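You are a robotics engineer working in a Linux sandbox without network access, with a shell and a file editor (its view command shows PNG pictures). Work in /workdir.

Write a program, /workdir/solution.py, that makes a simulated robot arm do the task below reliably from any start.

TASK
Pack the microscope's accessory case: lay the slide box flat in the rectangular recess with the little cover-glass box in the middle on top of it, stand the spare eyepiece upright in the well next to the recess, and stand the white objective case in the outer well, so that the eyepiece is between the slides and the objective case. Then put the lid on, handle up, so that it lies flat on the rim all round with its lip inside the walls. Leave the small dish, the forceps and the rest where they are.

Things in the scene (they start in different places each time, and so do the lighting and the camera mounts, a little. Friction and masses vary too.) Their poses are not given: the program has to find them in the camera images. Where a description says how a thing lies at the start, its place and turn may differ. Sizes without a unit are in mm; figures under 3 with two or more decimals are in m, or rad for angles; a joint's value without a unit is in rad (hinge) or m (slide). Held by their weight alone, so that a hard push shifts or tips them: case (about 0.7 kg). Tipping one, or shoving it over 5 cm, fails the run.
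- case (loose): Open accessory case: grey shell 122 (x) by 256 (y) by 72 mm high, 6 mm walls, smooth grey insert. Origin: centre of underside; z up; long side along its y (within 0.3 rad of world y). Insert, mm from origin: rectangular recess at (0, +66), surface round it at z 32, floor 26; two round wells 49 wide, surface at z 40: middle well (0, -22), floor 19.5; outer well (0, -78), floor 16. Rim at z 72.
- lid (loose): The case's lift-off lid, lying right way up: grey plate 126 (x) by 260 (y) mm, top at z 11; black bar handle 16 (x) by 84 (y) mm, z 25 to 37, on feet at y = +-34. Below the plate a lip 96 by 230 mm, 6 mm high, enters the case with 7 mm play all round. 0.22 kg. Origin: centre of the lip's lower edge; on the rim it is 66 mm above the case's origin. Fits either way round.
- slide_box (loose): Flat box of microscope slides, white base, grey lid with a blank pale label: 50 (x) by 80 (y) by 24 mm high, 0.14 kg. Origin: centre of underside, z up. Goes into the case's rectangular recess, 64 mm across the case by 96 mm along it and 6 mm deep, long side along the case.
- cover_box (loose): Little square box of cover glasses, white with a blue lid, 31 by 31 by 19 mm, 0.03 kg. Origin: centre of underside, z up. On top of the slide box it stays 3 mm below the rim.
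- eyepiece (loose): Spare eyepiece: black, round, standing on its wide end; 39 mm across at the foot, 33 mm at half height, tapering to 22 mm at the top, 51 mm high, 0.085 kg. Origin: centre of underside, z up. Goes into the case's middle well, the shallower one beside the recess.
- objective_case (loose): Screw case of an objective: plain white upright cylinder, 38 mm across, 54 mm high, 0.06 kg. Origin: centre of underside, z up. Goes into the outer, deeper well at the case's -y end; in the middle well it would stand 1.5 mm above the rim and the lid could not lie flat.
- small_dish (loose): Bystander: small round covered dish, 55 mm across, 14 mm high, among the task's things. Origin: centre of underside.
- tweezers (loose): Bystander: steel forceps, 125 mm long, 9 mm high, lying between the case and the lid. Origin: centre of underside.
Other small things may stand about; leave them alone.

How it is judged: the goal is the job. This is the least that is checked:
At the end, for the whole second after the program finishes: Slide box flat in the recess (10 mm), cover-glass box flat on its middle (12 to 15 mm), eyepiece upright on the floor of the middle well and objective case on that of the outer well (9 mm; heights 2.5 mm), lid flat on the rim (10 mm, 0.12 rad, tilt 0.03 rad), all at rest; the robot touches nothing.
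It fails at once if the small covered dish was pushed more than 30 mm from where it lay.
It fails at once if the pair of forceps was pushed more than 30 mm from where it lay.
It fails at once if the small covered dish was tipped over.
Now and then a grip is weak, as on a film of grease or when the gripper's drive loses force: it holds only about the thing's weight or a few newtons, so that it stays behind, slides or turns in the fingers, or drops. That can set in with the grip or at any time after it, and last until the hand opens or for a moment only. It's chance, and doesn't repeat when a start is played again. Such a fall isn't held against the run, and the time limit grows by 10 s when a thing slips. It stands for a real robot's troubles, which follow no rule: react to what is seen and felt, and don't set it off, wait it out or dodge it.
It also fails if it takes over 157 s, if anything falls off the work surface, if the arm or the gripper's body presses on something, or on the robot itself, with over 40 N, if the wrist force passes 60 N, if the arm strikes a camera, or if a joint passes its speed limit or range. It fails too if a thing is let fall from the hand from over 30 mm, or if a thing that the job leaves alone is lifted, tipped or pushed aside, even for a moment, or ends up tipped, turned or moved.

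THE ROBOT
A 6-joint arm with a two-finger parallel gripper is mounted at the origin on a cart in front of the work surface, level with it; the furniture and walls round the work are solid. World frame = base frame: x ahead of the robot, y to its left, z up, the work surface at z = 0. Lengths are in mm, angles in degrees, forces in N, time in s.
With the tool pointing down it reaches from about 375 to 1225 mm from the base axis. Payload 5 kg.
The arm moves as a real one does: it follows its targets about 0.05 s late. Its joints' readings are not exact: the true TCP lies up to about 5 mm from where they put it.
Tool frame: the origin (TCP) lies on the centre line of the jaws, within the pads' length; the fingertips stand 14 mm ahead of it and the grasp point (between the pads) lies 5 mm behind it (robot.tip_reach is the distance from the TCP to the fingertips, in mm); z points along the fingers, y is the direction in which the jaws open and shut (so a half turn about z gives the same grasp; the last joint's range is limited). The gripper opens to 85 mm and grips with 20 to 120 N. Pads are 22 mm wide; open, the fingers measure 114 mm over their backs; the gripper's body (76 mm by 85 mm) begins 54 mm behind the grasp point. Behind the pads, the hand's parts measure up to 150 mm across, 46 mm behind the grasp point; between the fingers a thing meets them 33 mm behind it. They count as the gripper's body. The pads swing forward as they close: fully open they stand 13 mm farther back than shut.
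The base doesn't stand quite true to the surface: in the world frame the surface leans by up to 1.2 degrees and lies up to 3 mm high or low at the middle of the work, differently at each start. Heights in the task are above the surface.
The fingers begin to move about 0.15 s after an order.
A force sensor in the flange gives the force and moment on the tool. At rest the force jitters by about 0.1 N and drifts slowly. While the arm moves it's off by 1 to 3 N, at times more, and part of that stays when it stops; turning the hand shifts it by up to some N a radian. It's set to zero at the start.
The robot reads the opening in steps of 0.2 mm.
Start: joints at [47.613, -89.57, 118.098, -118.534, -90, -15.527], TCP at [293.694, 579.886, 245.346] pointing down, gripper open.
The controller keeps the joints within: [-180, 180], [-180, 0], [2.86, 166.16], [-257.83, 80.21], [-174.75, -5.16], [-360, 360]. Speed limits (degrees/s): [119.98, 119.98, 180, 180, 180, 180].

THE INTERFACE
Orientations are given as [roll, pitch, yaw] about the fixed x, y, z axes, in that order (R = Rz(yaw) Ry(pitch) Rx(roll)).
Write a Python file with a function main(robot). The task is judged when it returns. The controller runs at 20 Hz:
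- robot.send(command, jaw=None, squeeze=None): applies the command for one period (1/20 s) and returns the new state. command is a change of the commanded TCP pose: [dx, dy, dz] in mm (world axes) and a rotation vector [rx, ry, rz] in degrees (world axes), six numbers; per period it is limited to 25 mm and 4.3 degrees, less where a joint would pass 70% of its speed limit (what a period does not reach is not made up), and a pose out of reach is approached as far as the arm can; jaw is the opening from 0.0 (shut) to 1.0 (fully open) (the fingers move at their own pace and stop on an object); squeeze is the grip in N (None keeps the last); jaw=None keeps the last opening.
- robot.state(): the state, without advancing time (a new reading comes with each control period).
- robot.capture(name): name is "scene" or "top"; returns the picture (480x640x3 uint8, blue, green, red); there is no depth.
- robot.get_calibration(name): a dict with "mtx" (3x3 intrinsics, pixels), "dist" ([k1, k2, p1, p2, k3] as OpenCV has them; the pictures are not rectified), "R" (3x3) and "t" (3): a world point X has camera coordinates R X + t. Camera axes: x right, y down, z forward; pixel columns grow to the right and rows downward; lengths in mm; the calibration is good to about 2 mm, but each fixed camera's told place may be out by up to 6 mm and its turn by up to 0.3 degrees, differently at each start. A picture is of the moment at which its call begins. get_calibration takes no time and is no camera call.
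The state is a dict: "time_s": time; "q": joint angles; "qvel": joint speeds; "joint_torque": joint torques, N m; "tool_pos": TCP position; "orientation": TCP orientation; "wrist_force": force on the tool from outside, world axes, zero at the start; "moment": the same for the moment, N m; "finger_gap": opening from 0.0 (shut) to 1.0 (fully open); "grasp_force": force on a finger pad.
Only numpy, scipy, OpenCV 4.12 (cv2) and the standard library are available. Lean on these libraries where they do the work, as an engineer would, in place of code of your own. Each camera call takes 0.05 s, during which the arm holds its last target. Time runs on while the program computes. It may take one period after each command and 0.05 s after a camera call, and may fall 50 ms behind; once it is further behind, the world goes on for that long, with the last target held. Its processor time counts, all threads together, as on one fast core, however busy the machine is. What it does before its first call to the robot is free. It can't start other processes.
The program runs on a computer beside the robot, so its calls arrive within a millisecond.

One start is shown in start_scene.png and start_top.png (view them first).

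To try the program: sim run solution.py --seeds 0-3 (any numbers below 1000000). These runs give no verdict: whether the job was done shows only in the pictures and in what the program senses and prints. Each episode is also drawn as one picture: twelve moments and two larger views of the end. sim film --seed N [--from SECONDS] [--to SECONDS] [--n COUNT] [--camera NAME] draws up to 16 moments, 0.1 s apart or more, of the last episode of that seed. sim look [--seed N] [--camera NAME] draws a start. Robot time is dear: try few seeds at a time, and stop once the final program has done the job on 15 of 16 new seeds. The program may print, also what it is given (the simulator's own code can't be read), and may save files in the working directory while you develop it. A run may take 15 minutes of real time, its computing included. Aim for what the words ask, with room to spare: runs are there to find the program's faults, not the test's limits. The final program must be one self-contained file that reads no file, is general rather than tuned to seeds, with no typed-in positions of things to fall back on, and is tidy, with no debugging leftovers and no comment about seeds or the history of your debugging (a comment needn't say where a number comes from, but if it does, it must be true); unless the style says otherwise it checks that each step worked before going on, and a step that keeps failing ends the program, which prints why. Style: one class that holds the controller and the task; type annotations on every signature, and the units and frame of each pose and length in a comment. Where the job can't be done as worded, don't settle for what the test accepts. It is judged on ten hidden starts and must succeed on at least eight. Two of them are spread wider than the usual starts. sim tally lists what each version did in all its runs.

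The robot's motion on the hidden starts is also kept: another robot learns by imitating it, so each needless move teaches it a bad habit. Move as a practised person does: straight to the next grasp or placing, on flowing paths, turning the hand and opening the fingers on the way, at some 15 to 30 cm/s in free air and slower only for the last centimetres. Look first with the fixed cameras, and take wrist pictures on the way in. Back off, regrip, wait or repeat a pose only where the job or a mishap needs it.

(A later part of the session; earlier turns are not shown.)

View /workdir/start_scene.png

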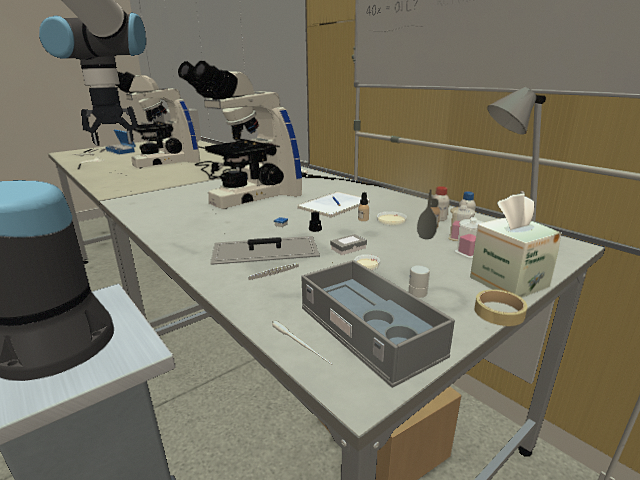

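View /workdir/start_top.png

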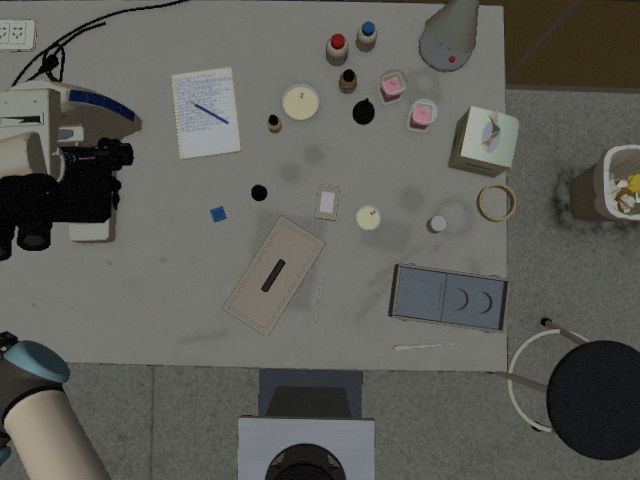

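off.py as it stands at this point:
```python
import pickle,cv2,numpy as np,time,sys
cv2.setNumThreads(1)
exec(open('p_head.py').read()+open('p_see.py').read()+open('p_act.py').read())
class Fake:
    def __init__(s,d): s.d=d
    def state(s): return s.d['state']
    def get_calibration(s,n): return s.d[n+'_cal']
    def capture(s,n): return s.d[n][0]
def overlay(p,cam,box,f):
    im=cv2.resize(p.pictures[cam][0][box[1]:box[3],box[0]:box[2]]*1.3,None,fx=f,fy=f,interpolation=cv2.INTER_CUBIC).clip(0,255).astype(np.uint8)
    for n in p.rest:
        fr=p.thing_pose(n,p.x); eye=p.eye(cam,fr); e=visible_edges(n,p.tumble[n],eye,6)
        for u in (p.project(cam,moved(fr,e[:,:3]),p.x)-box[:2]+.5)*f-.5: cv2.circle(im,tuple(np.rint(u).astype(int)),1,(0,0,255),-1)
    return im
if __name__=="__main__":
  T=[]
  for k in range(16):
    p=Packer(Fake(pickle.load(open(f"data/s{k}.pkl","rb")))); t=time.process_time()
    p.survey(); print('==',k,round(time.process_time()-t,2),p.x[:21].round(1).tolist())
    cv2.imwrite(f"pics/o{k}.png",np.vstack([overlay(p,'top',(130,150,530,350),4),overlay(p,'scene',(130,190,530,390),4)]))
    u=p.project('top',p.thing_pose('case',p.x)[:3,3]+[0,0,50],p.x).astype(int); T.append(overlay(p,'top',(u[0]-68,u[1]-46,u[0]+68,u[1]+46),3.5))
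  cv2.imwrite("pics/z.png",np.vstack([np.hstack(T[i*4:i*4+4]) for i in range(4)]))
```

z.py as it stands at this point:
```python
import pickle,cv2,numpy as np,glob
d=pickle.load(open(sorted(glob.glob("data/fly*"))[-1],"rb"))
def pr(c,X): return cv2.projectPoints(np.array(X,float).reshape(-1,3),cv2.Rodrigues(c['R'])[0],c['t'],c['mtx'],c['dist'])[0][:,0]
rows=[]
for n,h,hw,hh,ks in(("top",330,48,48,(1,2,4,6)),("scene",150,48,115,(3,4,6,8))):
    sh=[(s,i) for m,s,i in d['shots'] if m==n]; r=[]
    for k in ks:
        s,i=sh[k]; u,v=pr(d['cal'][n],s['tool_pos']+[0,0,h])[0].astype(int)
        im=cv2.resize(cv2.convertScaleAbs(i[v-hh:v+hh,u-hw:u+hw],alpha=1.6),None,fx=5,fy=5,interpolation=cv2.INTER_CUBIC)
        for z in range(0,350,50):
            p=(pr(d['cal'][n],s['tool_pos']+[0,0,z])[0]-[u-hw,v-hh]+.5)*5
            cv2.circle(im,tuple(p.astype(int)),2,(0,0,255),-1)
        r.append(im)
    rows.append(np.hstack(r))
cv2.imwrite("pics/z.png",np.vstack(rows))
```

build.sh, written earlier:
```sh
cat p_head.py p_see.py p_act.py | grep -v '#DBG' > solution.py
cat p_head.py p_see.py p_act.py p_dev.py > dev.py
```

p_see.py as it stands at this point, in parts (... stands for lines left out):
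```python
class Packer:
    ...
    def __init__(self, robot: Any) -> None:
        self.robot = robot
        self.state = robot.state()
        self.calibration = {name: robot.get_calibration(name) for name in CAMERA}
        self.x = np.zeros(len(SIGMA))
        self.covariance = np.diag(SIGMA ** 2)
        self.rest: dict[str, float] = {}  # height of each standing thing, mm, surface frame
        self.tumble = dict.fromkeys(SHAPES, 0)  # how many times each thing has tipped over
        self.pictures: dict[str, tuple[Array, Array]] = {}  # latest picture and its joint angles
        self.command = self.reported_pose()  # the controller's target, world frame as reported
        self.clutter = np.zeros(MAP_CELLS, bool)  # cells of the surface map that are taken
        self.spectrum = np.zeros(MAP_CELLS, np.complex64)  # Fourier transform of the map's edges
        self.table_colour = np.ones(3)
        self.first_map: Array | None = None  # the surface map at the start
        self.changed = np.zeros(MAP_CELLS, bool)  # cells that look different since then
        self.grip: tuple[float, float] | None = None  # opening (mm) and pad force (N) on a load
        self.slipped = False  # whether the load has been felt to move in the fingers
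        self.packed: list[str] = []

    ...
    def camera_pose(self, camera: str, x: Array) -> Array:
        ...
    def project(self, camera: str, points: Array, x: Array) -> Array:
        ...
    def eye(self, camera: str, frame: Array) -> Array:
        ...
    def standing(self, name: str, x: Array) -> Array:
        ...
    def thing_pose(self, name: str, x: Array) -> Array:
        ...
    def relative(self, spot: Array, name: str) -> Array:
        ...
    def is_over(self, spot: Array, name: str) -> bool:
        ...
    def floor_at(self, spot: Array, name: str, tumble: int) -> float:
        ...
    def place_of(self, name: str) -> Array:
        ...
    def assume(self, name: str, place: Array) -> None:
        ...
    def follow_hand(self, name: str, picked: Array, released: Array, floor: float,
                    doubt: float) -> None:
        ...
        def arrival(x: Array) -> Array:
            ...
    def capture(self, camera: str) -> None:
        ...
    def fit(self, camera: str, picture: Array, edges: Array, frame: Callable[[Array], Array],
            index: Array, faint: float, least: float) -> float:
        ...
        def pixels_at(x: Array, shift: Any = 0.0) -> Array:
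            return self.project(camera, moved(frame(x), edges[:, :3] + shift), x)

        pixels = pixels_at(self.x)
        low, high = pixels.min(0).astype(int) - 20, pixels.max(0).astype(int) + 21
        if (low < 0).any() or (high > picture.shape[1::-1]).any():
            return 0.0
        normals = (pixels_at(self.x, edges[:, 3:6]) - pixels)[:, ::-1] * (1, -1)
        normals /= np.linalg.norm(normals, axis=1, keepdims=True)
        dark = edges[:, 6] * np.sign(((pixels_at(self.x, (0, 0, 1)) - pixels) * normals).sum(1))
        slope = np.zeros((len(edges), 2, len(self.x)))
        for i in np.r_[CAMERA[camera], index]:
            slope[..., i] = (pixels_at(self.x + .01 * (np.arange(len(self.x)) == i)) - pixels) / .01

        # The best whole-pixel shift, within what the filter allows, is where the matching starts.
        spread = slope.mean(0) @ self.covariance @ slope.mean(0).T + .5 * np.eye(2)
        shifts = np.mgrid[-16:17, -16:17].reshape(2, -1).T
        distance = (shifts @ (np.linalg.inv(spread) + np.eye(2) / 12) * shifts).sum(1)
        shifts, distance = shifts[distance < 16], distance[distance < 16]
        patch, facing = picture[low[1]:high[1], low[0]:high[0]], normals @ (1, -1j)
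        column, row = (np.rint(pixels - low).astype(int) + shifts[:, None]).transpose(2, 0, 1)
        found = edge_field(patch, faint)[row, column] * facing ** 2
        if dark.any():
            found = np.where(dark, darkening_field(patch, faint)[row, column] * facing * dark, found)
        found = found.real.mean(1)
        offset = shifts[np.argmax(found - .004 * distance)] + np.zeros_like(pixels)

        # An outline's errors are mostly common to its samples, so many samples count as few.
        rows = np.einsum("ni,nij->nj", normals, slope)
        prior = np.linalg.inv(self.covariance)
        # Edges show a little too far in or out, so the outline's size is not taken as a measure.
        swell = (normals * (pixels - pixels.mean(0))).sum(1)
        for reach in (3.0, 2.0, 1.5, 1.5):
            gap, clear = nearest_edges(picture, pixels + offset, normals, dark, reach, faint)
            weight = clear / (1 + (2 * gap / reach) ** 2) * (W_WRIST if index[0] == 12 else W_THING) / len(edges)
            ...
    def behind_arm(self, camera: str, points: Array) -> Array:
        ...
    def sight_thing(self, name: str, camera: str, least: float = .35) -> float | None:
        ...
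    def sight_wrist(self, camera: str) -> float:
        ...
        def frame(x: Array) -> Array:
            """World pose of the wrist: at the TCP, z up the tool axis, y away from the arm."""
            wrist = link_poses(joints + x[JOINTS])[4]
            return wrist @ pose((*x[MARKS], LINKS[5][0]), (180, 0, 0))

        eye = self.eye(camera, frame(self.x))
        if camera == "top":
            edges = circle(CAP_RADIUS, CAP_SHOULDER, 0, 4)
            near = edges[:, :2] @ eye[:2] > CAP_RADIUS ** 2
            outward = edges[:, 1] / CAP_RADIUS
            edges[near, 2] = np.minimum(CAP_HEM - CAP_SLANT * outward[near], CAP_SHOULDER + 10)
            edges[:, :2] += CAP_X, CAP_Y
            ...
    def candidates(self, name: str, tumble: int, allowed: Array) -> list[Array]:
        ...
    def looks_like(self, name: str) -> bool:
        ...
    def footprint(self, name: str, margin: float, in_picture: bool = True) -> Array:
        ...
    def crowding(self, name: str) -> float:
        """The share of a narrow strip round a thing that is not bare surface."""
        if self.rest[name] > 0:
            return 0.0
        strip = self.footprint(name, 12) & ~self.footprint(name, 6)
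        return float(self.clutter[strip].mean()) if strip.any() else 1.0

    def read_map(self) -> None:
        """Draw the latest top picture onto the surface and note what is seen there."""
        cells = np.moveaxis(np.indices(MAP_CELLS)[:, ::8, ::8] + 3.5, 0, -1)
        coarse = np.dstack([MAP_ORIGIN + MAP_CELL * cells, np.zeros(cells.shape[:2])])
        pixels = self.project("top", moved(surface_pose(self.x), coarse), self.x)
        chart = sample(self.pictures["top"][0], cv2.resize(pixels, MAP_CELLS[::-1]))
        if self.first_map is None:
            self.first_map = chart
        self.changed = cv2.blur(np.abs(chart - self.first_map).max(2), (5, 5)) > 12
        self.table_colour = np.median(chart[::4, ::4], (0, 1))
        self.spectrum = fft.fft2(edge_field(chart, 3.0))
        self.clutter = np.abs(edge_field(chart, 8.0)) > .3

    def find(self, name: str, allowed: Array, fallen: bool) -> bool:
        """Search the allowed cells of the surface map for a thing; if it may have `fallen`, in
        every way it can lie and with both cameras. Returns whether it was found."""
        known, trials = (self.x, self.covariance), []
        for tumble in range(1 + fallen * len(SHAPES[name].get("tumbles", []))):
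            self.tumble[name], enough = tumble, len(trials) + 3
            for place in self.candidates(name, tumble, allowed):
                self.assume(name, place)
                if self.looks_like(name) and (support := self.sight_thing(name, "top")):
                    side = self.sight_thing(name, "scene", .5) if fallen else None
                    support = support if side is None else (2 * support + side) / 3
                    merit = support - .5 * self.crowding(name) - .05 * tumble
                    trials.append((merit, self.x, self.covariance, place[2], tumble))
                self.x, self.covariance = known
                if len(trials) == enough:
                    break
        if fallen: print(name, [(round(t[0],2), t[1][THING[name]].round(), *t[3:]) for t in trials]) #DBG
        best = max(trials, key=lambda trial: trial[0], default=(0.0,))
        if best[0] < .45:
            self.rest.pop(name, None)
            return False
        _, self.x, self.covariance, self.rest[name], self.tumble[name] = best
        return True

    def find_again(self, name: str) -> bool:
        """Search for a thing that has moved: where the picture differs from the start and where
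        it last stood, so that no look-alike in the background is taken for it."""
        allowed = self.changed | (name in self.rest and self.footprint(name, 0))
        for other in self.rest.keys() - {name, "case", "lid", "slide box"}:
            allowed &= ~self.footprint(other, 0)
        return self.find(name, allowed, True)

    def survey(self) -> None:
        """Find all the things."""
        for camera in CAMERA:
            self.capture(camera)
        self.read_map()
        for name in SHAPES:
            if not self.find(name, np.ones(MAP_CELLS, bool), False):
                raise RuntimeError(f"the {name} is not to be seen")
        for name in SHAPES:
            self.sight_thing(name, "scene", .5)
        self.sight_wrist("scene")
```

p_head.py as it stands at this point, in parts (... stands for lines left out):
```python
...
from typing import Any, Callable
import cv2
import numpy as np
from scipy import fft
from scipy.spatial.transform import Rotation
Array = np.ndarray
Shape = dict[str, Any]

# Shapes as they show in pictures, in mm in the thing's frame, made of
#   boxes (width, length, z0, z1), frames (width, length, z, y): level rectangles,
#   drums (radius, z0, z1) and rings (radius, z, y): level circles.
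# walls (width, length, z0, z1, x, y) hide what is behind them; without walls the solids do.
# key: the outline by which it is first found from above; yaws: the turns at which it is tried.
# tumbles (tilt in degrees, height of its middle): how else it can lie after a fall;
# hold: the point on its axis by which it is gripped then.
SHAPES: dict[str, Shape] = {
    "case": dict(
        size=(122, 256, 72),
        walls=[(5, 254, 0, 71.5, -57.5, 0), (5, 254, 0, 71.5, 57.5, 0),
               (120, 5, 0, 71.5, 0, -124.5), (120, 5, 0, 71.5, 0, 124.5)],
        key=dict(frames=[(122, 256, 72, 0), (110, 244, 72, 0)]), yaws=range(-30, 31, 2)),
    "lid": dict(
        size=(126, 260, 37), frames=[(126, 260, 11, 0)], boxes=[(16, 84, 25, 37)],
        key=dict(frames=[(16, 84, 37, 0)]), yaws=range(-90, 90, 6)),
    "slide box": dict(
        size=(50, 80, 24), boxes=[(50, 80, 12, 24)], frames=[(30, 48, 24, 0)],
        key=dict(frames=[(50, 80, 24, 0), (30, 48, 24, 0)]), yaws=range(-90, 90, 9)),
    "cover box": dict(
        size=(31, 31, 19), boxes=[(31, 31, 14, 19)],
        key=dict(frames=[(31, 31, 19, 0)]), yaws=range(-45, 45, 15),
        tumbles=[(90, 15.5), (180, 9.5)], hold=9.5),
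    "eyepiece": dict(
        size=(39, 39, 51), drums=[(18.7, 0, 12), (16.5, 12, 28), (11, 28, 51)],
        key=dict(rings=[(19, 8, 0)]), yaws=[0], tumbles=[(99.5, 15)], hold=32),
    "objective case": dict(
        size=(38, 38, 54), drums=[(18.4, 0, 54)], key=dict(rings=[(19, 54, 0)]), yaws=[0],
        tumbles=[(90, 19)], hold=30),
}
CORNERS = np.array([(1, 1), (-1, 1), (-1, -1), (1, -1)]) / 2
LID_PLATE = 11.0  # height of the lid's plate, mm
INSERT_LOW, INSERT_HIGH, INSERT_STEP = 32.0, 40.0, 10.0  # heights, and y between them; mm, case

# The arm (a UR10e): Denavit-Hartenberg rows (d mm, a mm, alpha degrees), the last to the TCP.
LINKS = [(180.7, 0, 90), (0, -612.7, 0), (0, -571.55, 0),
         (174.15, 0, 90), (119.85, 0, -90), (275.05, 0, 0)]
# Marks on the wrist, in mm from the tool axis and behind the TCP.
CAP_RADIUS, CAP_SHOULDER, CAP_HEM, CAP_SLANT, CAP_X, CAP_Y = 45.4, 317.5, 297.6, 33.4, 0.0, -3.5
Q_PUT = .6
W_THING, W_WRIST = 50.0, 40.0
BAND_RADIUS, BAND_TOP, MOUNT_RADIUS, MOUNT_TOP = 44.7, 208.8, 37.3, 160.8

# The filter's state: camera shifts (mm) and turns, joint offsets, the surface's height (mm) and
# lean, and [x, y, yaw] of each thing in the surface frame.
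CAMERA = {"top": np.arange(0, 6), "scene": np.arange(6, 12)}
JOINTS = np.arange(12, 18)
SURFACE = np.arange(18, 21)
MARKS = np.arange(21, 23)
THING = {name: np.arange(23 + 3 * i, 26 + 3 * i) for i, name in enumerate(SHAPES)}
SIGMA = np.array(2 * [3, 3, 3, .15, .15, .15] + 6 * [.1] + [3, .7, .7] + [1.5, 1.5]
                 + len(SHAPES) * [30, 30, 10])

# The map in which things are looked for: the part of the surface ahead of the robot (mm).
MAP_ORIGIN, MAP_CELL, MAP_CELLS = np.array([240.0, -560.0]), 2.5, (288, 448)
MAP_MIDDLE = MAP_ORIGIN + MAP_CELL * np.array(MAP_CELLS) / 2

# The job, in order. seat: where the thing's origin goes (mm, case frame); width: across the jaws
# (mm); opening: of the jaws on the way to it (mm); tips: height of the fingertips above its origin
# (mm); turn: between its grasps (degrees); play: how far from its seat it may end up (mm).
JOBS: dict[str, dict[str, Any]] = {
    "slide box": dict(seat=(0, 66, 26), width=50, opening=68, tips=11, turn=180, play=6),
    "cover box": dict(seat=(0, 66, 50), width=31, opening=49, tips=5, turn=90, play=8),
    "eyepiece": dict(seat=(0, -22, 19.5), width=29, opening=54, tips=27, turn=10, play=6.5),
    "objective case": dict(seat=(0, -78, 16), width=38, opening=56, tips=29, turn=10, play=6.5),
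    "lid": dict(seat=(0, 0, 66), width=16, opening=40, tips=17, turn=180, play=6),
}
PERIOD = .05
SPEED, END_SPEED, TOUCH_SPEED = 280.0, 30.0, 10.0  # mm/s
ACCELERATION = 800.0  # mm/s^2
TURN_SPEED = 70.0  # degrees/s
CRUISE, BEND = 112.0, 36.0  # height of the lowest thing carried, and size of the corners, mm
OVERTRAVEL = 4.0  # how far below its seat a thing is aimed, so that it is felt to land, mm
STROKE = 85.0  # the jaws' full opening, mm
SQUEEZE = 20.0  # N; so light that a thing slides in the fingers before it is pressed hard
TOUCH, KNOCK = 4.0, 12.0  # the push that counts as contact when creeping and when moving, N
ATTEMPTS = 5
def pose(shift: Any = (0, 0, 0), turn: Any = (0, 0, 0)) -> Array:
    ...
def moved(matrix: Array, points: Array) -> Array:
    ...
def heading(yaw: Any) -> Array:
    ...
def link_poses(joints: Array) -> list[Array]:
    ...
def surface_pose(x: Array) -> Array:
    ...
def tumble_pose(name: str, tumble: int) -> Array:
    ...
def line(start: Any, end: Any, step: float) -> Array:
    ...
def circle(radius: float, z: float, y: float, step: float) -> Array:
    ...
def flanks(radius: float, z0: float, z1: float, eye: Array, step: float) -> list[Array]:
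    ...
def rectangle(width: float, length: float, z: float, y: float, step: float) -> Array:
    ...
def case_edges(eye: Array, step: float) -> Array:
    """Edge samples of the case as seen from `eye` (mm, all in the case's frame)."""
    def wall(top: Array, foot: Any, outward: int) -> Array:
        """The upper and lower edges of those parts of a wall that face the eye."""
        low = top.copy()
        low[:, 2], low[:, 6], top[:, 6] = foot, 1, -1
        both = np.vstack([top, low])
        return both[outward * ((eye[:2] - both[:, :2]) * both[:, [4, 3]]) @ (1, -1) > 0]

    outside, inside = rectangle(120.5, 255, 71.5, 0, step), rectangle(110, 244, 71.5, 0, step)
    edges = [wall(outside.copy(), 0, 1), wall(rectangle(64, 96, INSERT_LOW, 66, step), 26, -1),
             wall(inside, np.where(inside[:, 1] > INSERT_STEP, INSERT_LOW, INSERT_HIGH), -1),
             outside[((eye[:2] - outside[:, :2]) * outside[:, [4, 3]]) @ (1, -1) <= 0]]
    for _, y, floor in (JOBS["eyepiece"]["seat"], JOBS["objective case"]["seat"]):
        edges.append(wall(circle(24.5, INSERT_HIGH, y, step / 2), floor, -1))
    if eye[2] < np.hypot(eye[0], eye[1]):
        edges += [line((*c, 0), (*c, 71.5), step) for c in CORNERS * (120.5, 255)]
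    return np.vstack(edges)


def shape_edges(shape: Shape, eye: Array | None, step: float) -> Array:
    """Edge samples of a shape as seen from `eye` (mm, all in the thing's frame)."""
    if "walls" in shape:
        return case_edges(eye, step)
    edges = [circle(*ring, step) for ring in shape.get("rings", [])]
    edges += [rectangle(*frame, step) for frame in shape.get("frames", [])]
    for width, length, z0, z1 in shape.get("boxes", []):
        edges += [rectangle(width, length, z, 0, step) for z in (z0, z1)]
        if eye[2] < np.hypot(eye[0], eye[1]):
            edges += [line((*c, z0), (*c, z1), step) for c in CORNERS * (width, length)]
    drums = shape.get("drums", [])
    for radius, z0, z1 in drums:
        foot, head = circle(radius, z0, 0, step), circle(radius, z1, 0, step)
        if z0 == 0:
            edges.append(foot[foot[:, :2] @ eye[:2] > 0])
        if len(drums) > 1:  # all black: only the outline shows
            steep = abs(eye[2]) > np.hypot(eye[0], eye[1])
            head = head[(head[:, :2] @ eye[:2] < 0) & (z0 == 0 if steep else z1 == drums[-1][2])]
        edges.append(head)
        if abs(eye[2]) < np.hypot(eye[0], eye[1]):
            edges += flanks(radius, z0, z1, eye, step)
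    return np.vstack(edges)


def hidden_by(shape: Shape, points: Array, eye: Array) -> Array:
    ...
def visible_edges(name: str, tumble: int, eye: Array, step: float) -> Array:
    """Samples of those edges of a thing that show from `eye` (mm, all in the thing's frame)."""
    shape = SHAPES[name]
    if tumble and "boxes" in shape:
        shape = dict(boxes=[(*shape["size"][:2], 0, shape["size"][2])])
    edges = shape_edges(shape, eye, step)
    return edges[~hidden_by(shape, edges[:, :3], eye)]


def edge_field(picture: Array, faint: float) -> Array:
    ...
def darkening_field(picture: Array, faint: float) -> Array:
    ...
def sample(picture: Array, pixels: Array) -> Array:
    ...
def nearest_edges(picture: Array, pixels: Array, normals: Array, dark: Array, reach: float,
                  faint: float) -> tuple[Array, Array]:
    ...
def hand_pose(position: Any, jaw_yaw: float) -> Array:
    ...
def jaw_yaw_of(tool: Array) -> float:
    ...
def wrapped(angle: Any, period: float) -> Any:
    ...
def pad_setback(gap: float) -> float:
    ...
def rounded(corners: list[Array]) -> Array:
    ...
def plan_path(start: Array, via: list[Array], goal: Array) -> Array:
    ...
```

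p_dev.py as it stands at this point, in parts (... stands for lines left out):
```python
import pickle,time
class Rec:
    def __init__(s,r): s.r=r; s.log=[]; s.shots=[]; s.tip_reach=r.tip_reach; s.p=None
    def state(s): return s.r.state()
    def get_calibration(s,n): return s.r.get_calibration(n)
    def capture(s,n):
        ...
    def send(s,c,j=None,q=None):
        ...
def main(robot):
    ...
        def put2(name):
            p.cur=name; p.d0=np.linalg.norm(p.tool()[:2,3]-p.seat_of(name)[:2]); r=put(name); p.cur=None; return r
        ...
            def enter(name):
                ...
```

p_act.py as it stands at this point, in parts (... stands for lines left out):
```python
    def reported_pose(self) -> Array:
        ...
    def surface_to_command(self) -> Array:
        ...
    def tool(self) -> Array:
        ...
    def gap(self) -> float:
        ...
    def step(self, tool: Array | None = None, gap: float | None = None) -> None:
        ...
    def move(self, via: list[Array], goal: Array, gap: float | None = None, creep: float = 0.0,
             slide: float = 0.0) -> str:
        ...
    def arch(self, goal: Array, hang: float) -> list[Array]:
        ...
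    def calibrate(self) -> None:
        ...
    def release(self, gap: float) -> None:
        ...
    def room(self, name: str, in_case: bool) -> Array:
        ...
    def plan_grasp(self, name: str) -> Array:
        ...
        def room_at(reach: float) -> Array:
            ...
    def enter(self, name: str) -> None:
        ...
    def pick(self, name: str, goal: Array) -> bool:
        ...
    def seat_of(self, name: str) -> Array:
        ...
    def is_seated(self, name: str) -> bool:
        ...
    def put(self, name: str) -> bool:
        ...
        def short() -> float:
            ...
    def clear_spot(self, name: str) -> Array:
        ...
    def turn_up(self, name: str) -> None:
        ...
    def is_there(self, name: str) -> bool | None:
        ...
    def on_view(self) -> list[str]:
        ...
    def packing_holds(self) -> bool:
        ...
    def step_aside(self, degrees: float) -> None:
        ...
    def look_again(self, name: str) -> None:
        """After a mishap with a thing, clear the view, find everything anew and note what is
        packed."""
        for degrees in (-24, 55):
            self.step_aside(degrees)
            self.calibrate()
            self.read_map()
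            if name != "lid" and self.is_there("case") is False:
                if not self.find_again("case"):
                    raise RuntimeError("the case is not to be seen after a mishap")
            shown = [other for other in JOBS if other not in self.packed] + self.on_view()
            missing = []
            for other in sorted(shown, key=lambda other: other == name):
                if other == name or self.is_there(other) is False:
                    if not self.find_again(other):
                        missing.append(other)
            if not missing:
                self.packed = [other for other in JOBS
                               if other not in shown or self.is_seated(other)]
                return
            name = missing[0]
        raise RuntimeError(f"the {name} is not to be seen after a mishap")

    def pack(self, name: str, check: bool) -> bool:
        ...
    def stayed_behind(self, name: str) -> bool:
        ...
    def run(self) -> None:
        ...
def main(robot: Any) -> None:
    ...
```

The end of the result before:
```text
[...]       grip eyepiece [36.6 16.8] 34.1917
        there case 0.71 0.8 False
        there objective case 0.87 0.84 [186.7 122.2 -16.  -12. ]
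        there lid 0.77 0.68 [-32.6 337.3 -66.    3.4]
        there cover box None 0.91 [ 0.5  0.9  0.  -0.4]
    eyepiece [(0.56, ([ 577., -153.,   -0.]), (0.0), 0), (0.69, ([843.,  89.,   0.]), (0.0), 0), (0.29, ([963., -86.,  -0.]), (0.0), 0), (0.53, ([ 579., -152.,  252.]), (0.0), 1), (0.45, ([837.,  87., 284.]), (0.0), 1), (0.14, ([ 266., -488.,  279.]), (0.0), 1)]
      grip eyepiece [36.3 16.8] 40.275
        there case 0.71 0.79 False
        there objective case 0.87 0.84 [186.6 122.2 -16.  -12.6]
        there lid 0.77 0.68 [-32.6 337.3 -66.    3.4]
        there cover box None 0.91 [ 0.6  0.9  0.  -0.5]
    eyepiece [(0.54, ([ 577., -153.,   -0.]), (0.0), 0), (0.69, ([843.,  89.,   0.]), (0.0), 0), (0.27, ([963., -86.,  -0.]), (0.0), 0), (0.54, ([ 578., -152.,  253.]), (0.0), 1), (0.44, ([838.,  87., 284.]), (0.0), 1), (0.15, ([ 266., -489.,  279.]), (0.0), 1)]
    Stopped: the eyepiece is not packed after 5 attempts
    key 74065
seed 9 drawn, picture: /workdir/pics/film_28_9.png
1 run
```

```bash
cd /workdir; cat > fa.py <<'E'
import off,pickle,sys
from off import *
np.set_printoptions(suppress=True,linewidth=200,precision=1,legacy='1.25')
def load(key,t):
    d=pickle.load(open(f"data/run_{key}.pkl","rb"))
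    p=Packer(Fake({'state':d['shots'][0][1],'top_cal':d['cal']['top'],'scene_cal':d['cal']['scene'],'top':[d['shots'][0][2]],'scene':[d['shots'][1][2]]})); p.survey()
    for k in range(2,len(d['shots']),2):
        for n,s,i in d['shots'][k:k+2]: p.pictures[n]=(i.astype(np.float32),s['q']); p.sight_wrist(n)
        if s['time_s']>t: break
    print('t',s['time_s']); p.read_map(); return d,p
if __name__=="__main__":
    d,p=load(sys.argv[1],float(sys.argv[2])); name=sys.argv[3]
    for n in JOBS:
        if n==name: break
        p.assume(n,p.seat_of(n))
    t=time.process_time(); print(p.find_again(name),time.process_time()-t)
    a=d['shots'][0][2].astype(np.float32); b=p.pictures['top'][0]
    u=p.project('top',p.thing_pose(name,p.x)[:3,3],p.x).astype(int) if len(sys.argv)<5 else np.array(eval(sys.argv[4]))
    v=p.project('scene',p.thing_pose(name,p.x)[:3,3],p.x).astype(int)
    ch=cv2.resize(np.uint8(p.changed[::-1,::-1])*255,(640,480))
    cv2.imwrite('pics/z.png',np.vstack([np.hstack([np.abs(a-b).clip(0,60)*4,np.dstack([ch]*3)]),np.hstack([overlay(p,'top',(u[0]-40,u[1]-30,u[0]+40,u[1]+30),8),overlay(p,'scene',(v[0]-40,v[1]-30,v[0]+40,v[1]+30),8)])]))
E
python3 fa.py 74065 17.5 eyepiece 378,228
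```

View /workdir/pics/z.png

```text
t 18.2333
eyepiece [(0.64, array([844.,  89.,   0.]), 0.0, 0), (0.45, array([ 575., -163.,   -0.]), 0.0, 0), (0.24, array([962., -86.,  -0.]), 0.0, 0), (0.56, array([ 578., -162.,  261.]), 0.0, 1), (0.23, array([855.,  90., 280.]), 0.0, 1), (0.11, array([ 870., -387.,   76.]), 0.0, 1)]
True 0.10304876899999993
[ WARN:0@0.773] global loadsave.cpp:1063 imwrite_ Unsupported depth image for selected encoder is fallbacked to CV_8U.
```

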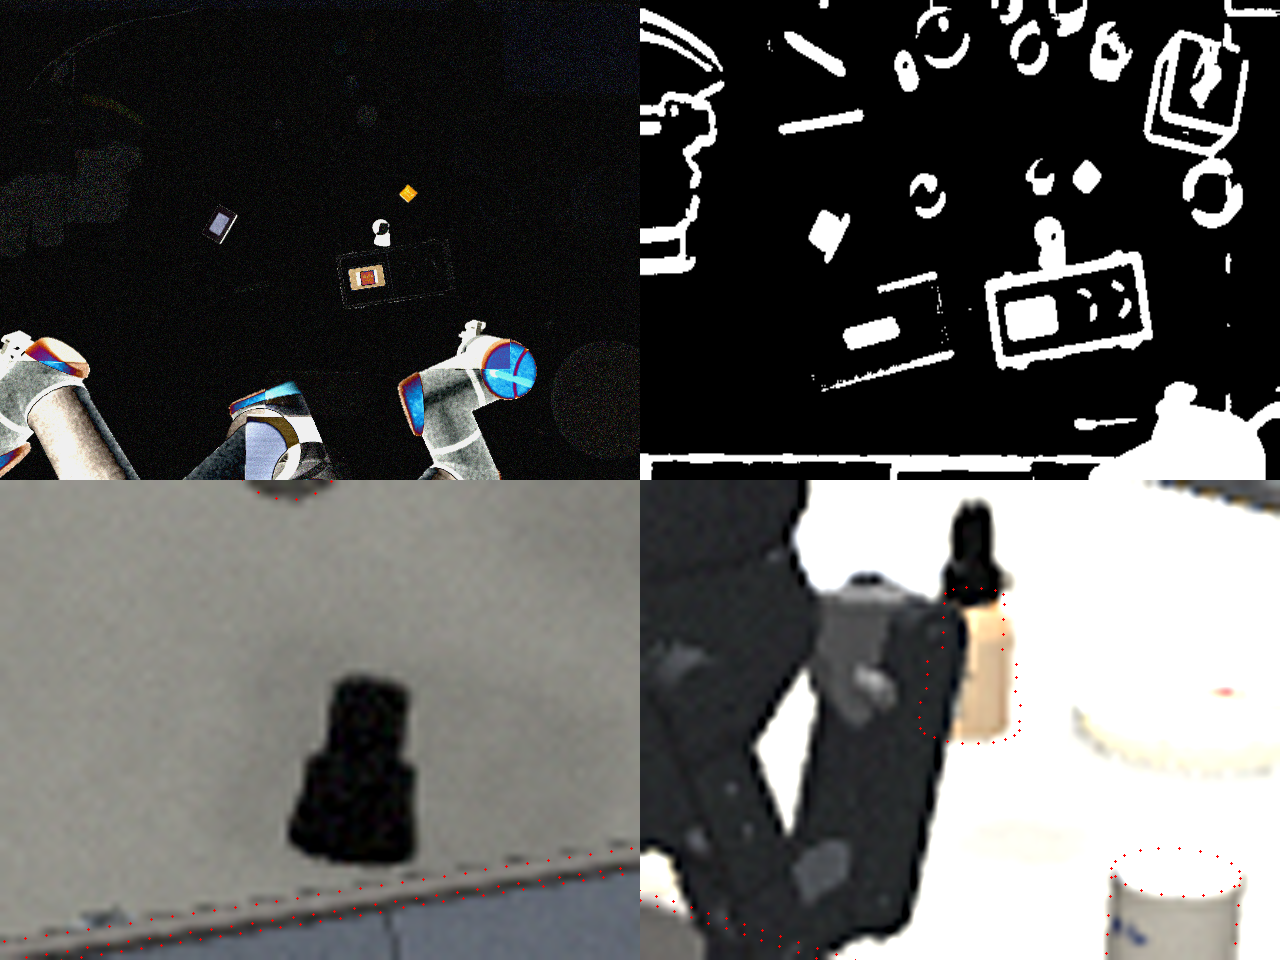

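```bash
cd /workdir; python3 - <<'E'
s=open('p_see.py').read()
s=s.replace('''        chart = sample(self.pictures["top"][0], cv2.resize(pixels, MAP_CELLS[::-1]))
        if self.first_map is None:
            self.first_map = chart
        self.changed = cv2.blur(np.abs(chart - self.first_map).max(2), (5, 5)) > 12
''','''        picture, pixels = self.pictures["top"][0], cv2.resize(pixels, MAP_CELLS[::-1])
        chart = sample(picture, pixels)
        change = cv2.blur(np.abs(cv2.blur(picture - self.first_picture, (3, 3))).max(2), (7, 7))
        self.changed = sample(change, pixels) > 7
''').replace('''        self.first_map: Array | None = None  # the surface map at the start
''','''        self.first_picture = np.zeros(0)  # from the top camera
''').replace('''            self.capture(camera)
        self.read_map()''','''            self.capture(camera)
        self.first_picture = self.pictures["top"][0]
        self.read_map()''').replace("merit = support - .5 * self.crowding(name) - .05 * tumble","merit = support - (.05 * tumble if fallen else .5 * self.crowding(name))").replace('''        if self.rest[name] > 0:
            return 0.0
''','')
open('p_see.py','w').write(s)
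E
python3 fa.py 74065 17.5 eyepiece;python3 fa.py 74065 24 eyepiece; sh build.sh; (cat dev.py; echo "DROPS={'eyepiece':.8,'objective case':.8}") > drop.py;  sim run drop.py --seeds 9 | sed 's/np.float64//g;s/array//g'
```

View /workdir/pics/z.png

```text
t 18.2333
eyepiece [(0.62, array([ 575., -163.,   -0.]), 0.0, 0), (0.63, array([ 575., -162.,   -0.]), 0.0, 0), (0.67, array([ 578., -162.,  261.]), 0.0, 1), (0.23, array([ 558., -158.,   24.]), 0.0, 1)]
True 0.09837578399999991
t 24.9167
eyepiece [(0.64, array([ 578., -153.,   -0.]), 0.0, 0), (0.64, array([ 578., -153.,   -0.]), 0.0, 0), (0.54, array([ 579., -152.,  252.]), 0.0, 1)]
True 0.1090117559999999
seed 9: ran (59.93 s, 0.82 s of it while the program computed)
  peaks (forces smoothed over 0.04 s; joint_speed as a share of its limit): {'wrist_N': 12.35, 'joint_speed': 0.56}
  printed:
      grip slide box [49.3 22.2] 4.4083
    slide box touched gap 49.3 short 1.5  7.2083
      grip cover box [30.4 21.2] 10.0083
        there slide box 0.86 0.88 [ 2.   0.8  0.  -0. ]
    cover box touched gap 30.4 short -0.4  12.4083
      grip eyepiece [28.5 19.5] 15.0583
        there cover box None 0.91 [ 0.5  0.2  0.  -0.1]
    INJECT eyepiece
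    eyepiece LOST 16.4583 [ 523. -195.  153.]
        there case 0.67 None False
        there objective case 0.87 0.84 [186.9 122.2 -16.  -10. ]
        there lid 0.76 0.65 [-32.3 337.2 -66.    3.5]
        there cover box 0.97 None [ 0.3  0.6  0.  -0.3]
    eyepiece [(0.65, ([ 572., -158.,    0.]), (0.0), 0), (0.64, ([ 572., -158.,    0.]), (0.0), 0), (0.67, ([ 575., -158.,  263.]), (0.0), 1), (0.4, ([ 582., -152.,   87.]), (0.0), 1)]
      grip eyepiece [32.4 19.2] 21.6083
      turn_up 0 touched -0.6 32.40749414519906 [590. 100.]
      grip eyepiece [30.7 19.3] 28.3583
      turn_up 45 arrived -4.0 30.655737704918035 [590. 100.]
        there case 0.76 0.78 False
        there objective case 0.86 0.85 [186.8 122.3 -16.  -10.5]
        there lid 0.77 0.7 [-32.4 337.2 -66.    3.4]
        there cover box None 0.9 [ 0.4  0.7  0.  -0.4]
    eyepiece [(0.98, ([590., 102.,  -0.]), (0.0), 0), (0.29, ([593., 103., 300.]), (0.0), 1)]
      grip eyepiece [28.2 19.5] 37.5667
    eyepiece touched gap 28.2 short 0.0  40.3667
      grip objective case [36.8 20.3] 42.9167
        there cover box 0.97 0.91 [ 0.3  0.7  0.  -0.5]
        there eyepiece None None [ 0.5 -0.2  0.   0. ]
    INJECT objective case
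    objective case LOST 44.5167 [ 513. -256.  149.]
        there case 0.69 None False
        there lid 0.77 0.62 [-32.5 337.3 -66.    3.4]
        there cover box 0.97 None [ 0.3  0.7  0.  -0.6]
        there eyepiece 0.97 None [ 0.3 -0.5  0.   0. ]
    objective case [(0.87, ([ 578., -223.,    0.]), (0.0), 0), (0.53, ([ 478., -122.,    0.]), (50.0), 0), (0.53, ([ 473., -117.,    0.]), (50.0), 0), (0.69, ([ 485., -140.,   99.]), (50.0), 1), (0.28, ([ 580., -226.,   24.]), (0.0), 1)]
      grip objective case [37. 20.] 49.125
    objective case touched gap 37.0 short -0.6  51.675
      grip lid [15.3 22.1] 55.075
        there cover box 0.97 0.91 [ 0.3  0.7  0.  -0.6]
        there eyepiece 0.97 None [ 0.2 -0.4  0.   0. ]
        there objective case 0.93 0.83 [ 1.1 -1.1  0.   0. ]
    lid touched gap 15.3 short 0.2  57.675
        there lid None 0.66 [ 0.6 -0.7  0.   0. ]
    DONE 58.475
    key 74065
seed 9 drawn, picture: /workdir/pics/film_29_9.png
1 run
[ WARN:0@0.753] global loadsave.cpp:1063 imwrite_ Unsupported depth image for selected encoder is fallbacked to CV_8U.
[ WARN:0@0.802] global loadsave.cpp:1063 imwrite_ Unsupported depth image for selected encoder is fallbacked to CV_8U.
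```

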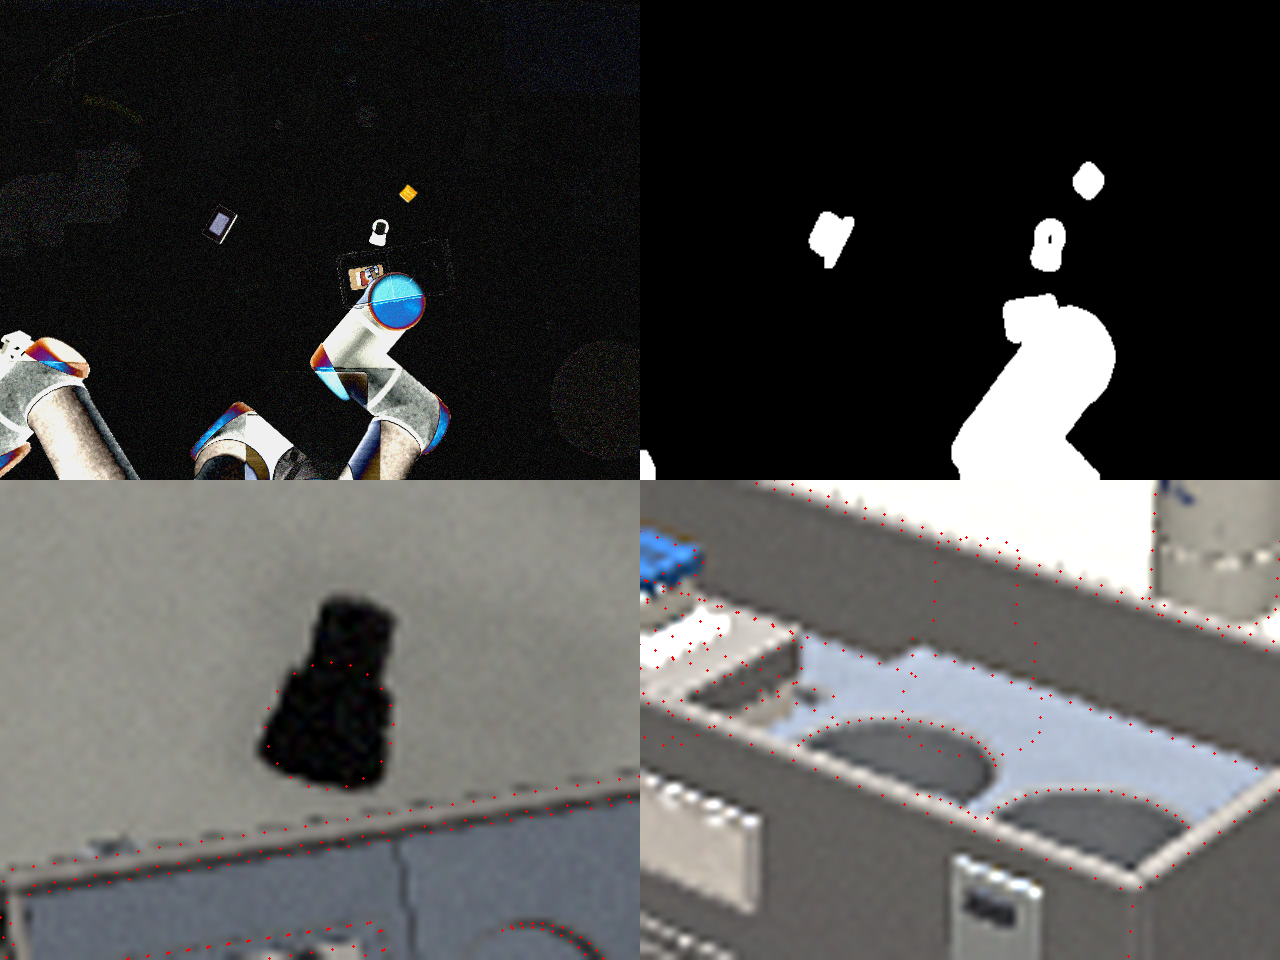

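```bash
cd /workdir; python3 - <<'E'
s=open('p_head.py').read()
a=s.index('    drums = shape.get("drums", [])'); b=s.index("    return np.vstack(edges)",a)
s=s[:a]+'''    if "drums" in shape:
        edges += drum_edges(shape["drums"], eye, step)
'''+s[b:]
s=s.replace('''def shape_edges(''','''def drum_edges(drums: list[tuple], eye: Array, step: float) -> list[Array]:
    """Edge samples of a stack of cylinders as seen from `eye` (mm, all in the thing's frame).
    A stack of several is taken to be all of one colour, so that only its outline shows."""
    from_side = abs(eye[2]) < np.hypot(eye[0], eye[1])
    radius, _, top = drums[-1] if from_side else drums[0]
    foot, head = circle(drums[0][0], 0, 0, step), circle(radius, top, 0, step)
    edges = [foot[foot[:, :2] @ eye[:2] * eye[2] > 0],
             head[(head[:, :2] @ eye[:2] * eye[2] < 0) | (len(drums) == 1 and eye[2] > 0)]]
    return edges + [side for drum in drums if from_side for side in flanks(*drum, eye, step)]


def shape_edges(''')
s=s.replace('''    return edges[~hidden_by(shape, edges[:, :3], eye)]''','''    return edges if "drums" in shape else edges[~hidden_by(shape, edges[:, :3], eye)]''')
open('p_head.py','w').write(s)
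s=open('p_see.py').read()
s=s.replace("merit = support - (.05 * tumble if fallen else .5 * self.crowding(name))","merit = support if fallen else support - .5 * self.crowding(name)").replace("if best[0] < .45:","if best[0] < (.55 if fallen else .4):")
open('p_see.py','w').write(s)
s=open('p_dev.py').read()
s=s.replace("            p.cur=name;","""            if name in TIP:
                a=TIP.pop(name); t=p.tool(); g=pose(t[:3,3]+(0,0,14),a*t[:3,1])@pose(-t[:3,3])@t
                p.move(p.arch(g,0),g); p.release(70); print("TIPPED",name); p.move([],pose((0,0,60))@p.tool()); return False
            p.cur=name;""")+"TIP={}\n"
open('p_dev.py','w').write(s)
E
python3 fa.py 74065 17.5 eyepiece 2>&1 | grep -v WARN; sh build.sh; (cat dev.py; echo "TIP={'objective case':50,'cover box':60}; DROPS={'lid':.04}") > drop.py;  sim run drop.py --seeds 10 | sed 's/np.float64//g;s/array//g'
```

```text
t 18.2583
eyepiece [(0.65, array([ 573., -158.,    0.]), 0.0, 0), (0.65, array([ 573., -158.,    0.]), 0.0, 0), (0.93, array([ 583., -159.,  263.]), 0.0, 1)]
True 0.09130390399999988
seed 10: ran (65.42 s, 1.57 s of it while the program computed)
  peaks (forces smoothed over 0.04 s; joint_speed as a share of its limit): {'wrist_N': 18.68, 'joint_speed': 0.39}
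  printed:
      grip slide box [49.3 22.2] 4.45
    slide box touched gap 49.3 short 0.5  6.95
      grip cover box [30.2 21.4] 10.45
        there slide box 0.82 0.74 [1.1 0.3 0.  0.1]
    TIPPED cover box
        there cover box None 0.35 [ 231.9 -371.   -50.    -1.1]
        there case 0.74 0.77 False
        there eyepiece 0.98 0.92 [ 239.7 -369.1  -19.5   11.7]
        there objective case 0.8 None [ 160.1 -251.9  -16.    11.6]
        there lid 0.74 0.75 [ 106.  -531.   -66.   -26.9]
        there slide box 0.82 0.76 [1.1 0.2 0.  0.1]
    cover box [(0.92, ([695., -18.,  10.]), (0.0), 0), (0.56, ([461., 332., 348.]), (50.0), 1), (0.55, ([461., 332., 168.]), (50.0), 1), (0.54, ([456., 310., 349.]), (50.0), 1), (0.56, ([457., 314., 349.]), (50.0), 2), (0.56, ([457., 314., 169.]), (50.0), 2)]
      grip cover box [30.4 21. ] 16.875
    cover box touched gap 30.4 short -1.0  19.975
      grip eyepiece [28.  19.5] 23.575
        there cover box 0.89 0.79 [0.1 0.1 0.  0.2]
    eyepiece touched gap 28.0 short -1.3  26.925
      grip objective case [37.  19.8] 29.925
        there cover box 0.89 0.79 [0.1 0.2 0.  0.3]
        there eyepiece 0.94 None [ 0.8 -0.1  0.   0. ]
    TIPPED objective case
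        there objective case None None [ 160.2 -251.8  -16.    11.6]
        there case 0.73 0.75 False
        there lid 0.73 0.74 [ 106.2 -531.1  -66.   -26.9]
        there cover box 0.89 0.8 [0.1 0.1 0.  0.3]
        there eyepiece 0.95 None [ 0.9 -0.2  0.   0. ]
    objective case [(0.49, ([457., 317.,  -0.]), (50.0), 0), (0.61, ([591., -72.,  -0.]), (0.0), 0), (0.62, ([591., -72.,  -0.]), (0.0), 0), (0.72, ([594., -80.,  -6.]), (0.0), 1), (0.52, ([449., 290.,  81.]), (50.0), 1), (0.62, ([589., -80., 350.]), (0.0), 1)]
      grip objective case [36.8 21. ] 37.1167
      turn_up 0 touched -2.8 36.78688524590164 [600.   0.]
      grip objective case [36.8 22.3] 43.0667
      turn_up 45 touched 4.5 36.78688524590164 [600.   0.]
        there case 0.73 0.75 False
        there lid 0.73 0.74 [ 106.3 -531.2  -66.   -26.9]
        there cover box 0.9 0.79 [0.2 0.1 0.  0.3]
        there eyepiece 0.95 None [ 0.9 -0.2  0.  -0. ]
    objective case [(0.89, ([602.,  -0.,   0.]), (0.0), 0), (0.5, ([457., 317.,  -0.]), (50.0), 0), (0.45, ([452., 290.,  88.]), (50.0), 1), (0.46, ([609., -10.,  22.]), (0.0), 1), (0.44, ([596.,  -6., 300.]), (0.0), 1)]
      grip objective case [36.8 20.5] 50.8417
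    objective case touched gap 36.8 short -0.9  53.4917
      grip lid [15.5 22.1] 57.0917
        there cover box 0.9 0.79 [0.1 0.1 0.  0.3]
        there eyepiece 0.95 None [ 1.  -0.2  0.   0. ]
        there objective case 0.91 None [1.1 0.4 0.  0. ]
    INJECT lid
    lid LOST 60.1917 [443. 260. 118.]
        there cover box 0.24 0.1 [0.2 0.1 0.  0.3]
    cover box [(0.43, ([436., 246.,  77.]), (40.0), 1), (0.48, ([439., 260., 256.]), (40.0), 1), (0.35, ([412., 250.,  81.]), (40.0), 2)]
        there eyepiece 0.17 None [ 1.  -0.2  0.   0. ]
    eyepiece [(0.31, ([443., 245.,   0.]), (19.5), 0), (0.43, ([449., 280., 152.]), (50.0), 1), (0.38, ([434., 257., 335.]), (40.0), 1)]
        there objective case 0.07 None [1.1 0.5 0.  0. ]
    objective case [(0.3, ([413., 253.,   0.]), (40.0), 0), (0.22, ([472., 274.,   0.]), (32.0), 0), (0.36, ([477., 199.,   0.]), (40.0), 0), (0.49, ([405., 267., 257.]), (40.0), 1), (0.45, ([409., 287., 258.]), (32.0), 1), (0.49, ([403., 256., 259.]), (40.0), 1)]
    lid [(0.74, ([442., 260., -12.]), (66.0), 0)]
        there case 0.26 0.48 False
    case [(0.3, ([446., 253., -12.]), (0.0), 0), (0.26, ([441., 227., -12.]), (0.0), 0)]
    Stopped: the case is not to be seen after a mishap
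    key 67958
seed 10 drawn, picture: /workdir/pics/film_30_10.png
1 run
```

```bash
cd /workdir; cat > z.py <<'E'
from fa import *
d,p=load('67958',33)
p.assume('objective case',np.array([594,-80,0,0]))
X=p.thing_pose('objective case',p.x)[:3,3]+[0,0,19]; r=[]
for c in CAMERA:
    u=p.project(c,X,p.x).astype(int); im=p.pictures[c][0][u[1]-22:u[1]+22,u[0]-22:u[0]+22]
    r.append(cv2.resize((im-im.min())*255/(im.max()-im.min()),None,fx=11,fy=11,interpolation=cv2.INTER_CUBIC))
for k in (2,13):
    q=Packer(Fake(pickle.load(open(f"data/s{k}.pkl","rb")))); q.survey(); F=q.thing_pose('objective case',q.x)
    u=q.project('scene',F[:3,3]+[0,0,27],q.x).astype(int); im=q.pictures['scene'][0][u[1]-22:u[1]+22,u[0]-22:u[0]+22]
    r.append(cv2.resize((im-im.min())*255/(im.max()-im.min()),None,fx=11,fy=11,interpolation=cv2.INTER_CUBIC))
    e=q.eye('scene',F); o=e[:2]/np.hypot(*e[:2])*19; z=np.arange(2,54,2)
    print(sample(q.pictures['scene'][0],q.project('scene',moved(F,np.c_[np.tile(o,(len(z),1)),z]),q.x)[None])[0].mean(1).round())
cv2.imwrite('pics/z.png',np.hstack(r).clip(0,255).astype(np.uint8))
E
python3 z.py
```

View /workdir/pics/z.png

```text
t 34.225
[132. 127. 128. 130. 130. 129. 130. 130. 129. 128. 130. 129. 130. 130. 129. 129. 129. 122.  97.  88. 111. 121. 128. 130. 129. 133.]
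[117. 115. 117. 117. 119. 118. 118. 119. 120. 126. 135. 115. 116. 117. 117. 117. 118. 114.  93.  78.  82. 105. 119. 121. 120. 123.]
```

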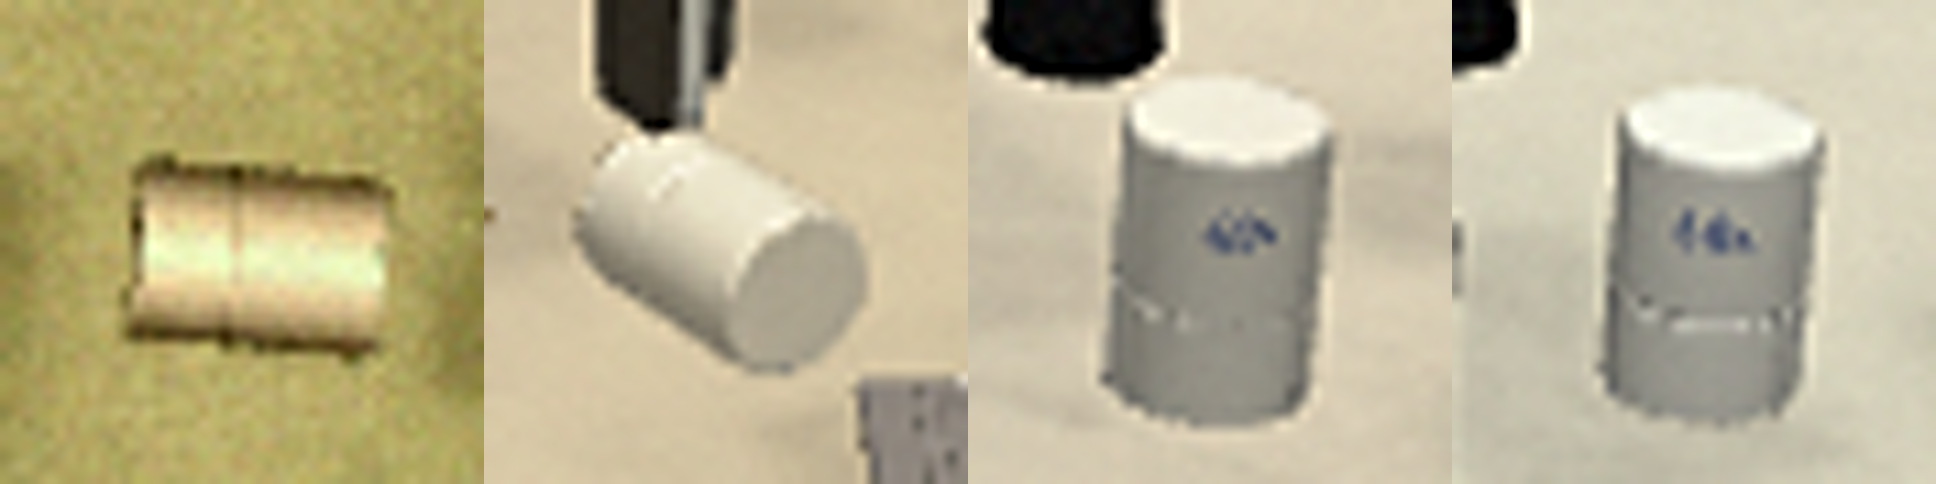

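```bash
cd /workdir; python3 - <<'E'
s=open('p_head.py').read()
s=s.replace('''    if "walls" in shape:
        return case_edges(eye, step)
''','')
s=s.replace("    edges = shape_edges(shape, eye, step)\n",'    edges = case_edges(eye, step) if name == "case" else shape_edges(shape, eye, step)\n')
s=s.replace("boxes=[(16, 84, 25, 37)],\n","boxes=[(16, 84, 25, 37)],\n        walls=[(126, 260, 6, 11, 0, 0), (16, 84, 25, 37, 0, 0)],\n")
s=s.replace("tumbles=[(90, 19)], hold=30)","tumbles=[(90, 19)], hold=30, seam=21)").replace("gripped then.","gripped then; seam: height of a fine line round it.")
s=s.replace("CAP_RADIUS, CAP_SHOULDER, CAP_HEM, CAP_SLANT, CAP_X, CAP_Y = 45.4, 317.5, 297.6, 33.4, 0.0, -3.5\nQ_PUT = .6\nW_THING, W_WRIST = 50.0, 40.0\n","CAP_RADIUS, CAP_SHOULDER, CAP_HEM, CAP_SLANT, CAP_INSET = 45.4, 317.5, 297.6, 33.4, 3.5\n")
s=s.replace("# Marks on the wrist, in mm from the tool axis and behind the TCP.","""# Marks on the wrist, in mm from the tool axis and behind the TCP, fitted to pictures of the arm:
# the blue cap (its lower hem slants, and it sits a little towards the arm), and the bright band
# that reaches down to the gripper's mount.""")
s=s.replace("""# lean, and [x, y, yaw] of each thing in the surface frame.""","""# lean, the offset of the wrist's marks (mm), and [x, y, yaw] of each thing in the surface frame.""")
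s=s.replace("\n\n# The map in which","\nEDGE_WEIGHT = 45.0  # what a whole outline counts for, 1 / pixels^2\n\n# The map in which")
open('p_head.py','w').write(s)
s=open('p_see.py').read()
s=s.replace("(W_WRIST if index[0] == 12 else W_THING)","EDGE_WEIGHT").replace("edges[:, :2] += CAP_X, CAP_Y","edges[:, 1] -= CAP_INSET")
s=s.replace('''        return self.find(name, allowed, True)
''','''        if not self.find(name, allowed, True):
            return False
        shape = SHAPES[name]
        if self.tumble[name] and "seam" in shape:  # only the seam tells its two ends apart
            if self.line_at(name, shape["size"][2] - shape["seam"]) > self.line_at(name, shape["seam"]):
                self.x[THING[name][2]] += 180
        return True
''')
s=s.replace('''    def find(self''','''    def line_at(self, name: str, z: float) -> float:
        """How clear a fine line across a lying cylinder is near `z` mm on its axis, grey levels."""
        radius = SHAPES[name]["size"][0] / 2
        across, along = np.meshgrid(np.linspace(-9, 9, 9), z + np.arange(-6, 7))
        spots = np.dstack([across, -np.sqrt(radius ** 2 - across ** 2), along])
        pixels = self.project("top", moved(self.thing_pose(name, self.x), spots), self.x)
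        grey = sample(self.pictures["top"][0], pixels).mean(2)
        dip = np.median(np.minimum(grey[:-6], grey[6:]) - grey[3:-3], 1)
        return float(dip.max())

    def find(self''')
open('p_see.py','w').write(s)
s=open('p_act.py').read()
a=s.index('''            if name != "lid" and self.is_there("case")'''); b=s.index("            if not missing:")
s=s[:a]+'''            shown = [other for other in JOBS if other not in self.packed] + self.on_view()
            missing = [] if self.find_again(name) else [name]
            for other in ["case", *shown]:
                if other != name and not missing and (
                        other not in self.rest or self.is_there(other) is False):
                    missing += [] if self.find_again(other) else [other]
'''+s[b:]
open('p_act.py','w').write(s)
E
sed -i 's/off.Q_PUT/.6/' ev.py; cat > z.py <<'E'
from fa import *
d,p=load('67958',33)
for n in list(JOBS)[:3]: p.assume(n,p.seat_of(n))
p.find_again('objective case'); print(p.place_of('objective case'),p.line_at('objective case',21),p.line_at('objective case',33))
d,p=load('67958',62)
for n in list(JOBS)[:4]: p.assume(n,p.seat_of(n))
print(p.find_again('lid'),[p.is_there(n) for n in ['case','cover box','eyepiece','objective case']],p.is_seated('lid'))
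E
python3 z.py; sed -n '/def look_again/,/def pack(/p' p_act.py
```

```text
t 34.225
objective case [(0.49, array([457., 317.,  -0.]), 50.0, 0), (0.63, array([591., -73.,  -0.]), 0.0, 0), (0.62, array([591., -72.,  -0.]), 0.0, 0), (0.73, array([594., -80.,  -6.]), 0.0, 1), (0.52, array([449., 290.,  81.]), 50.0, 1), (0.61, array([589., -80., 350.]), 0.0, 1)]
[593.6 -79.6   0.  174.1] 4.0188751220703125 0.1106719970703125
t 63.8917
lid [(0.77, array([442., 261., -12.]), 66.0, 0), (0.29, array([402., 324., -12.]), 72.0, 0)]
    there case None None False
    there cover box None None [-0. -0.  0.  0.]
    there eyepiece None None [-0. -0.  0.  0.]
    there objective case None None [-0. -0.  0.  0.]
True [None, None, None, None] True
    def look_again(self, name: str) -> None:
        """After a mishap with a thing, clear the view, find everything anew and note what is
        packed."""
        for degrees in (-24, 55):
            self.step_aside(degrees)
            self.calibrate()
            self.read_map()
            shown = [other for other in JOBS if other not in self.packed] + self.on_view()
            missing = [] if self.find_again(name) else [name]
            for other in ["case", *shown]:
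                if other != name and not missing and (
                        other not in self.rest or self.is_there(other) is False):
                    missing += [] if self.find_again(other) else [other]
            if not missing:
                self.packed = [other for other in JOBS
                               if other not in shown or self.is_seated(other)]
                return
            name = missing[0]
        raise RuntimeError(f"the {name} is not to be seen after a mishap")

    def pack(self, name: str, check: bool) -> bool:
```

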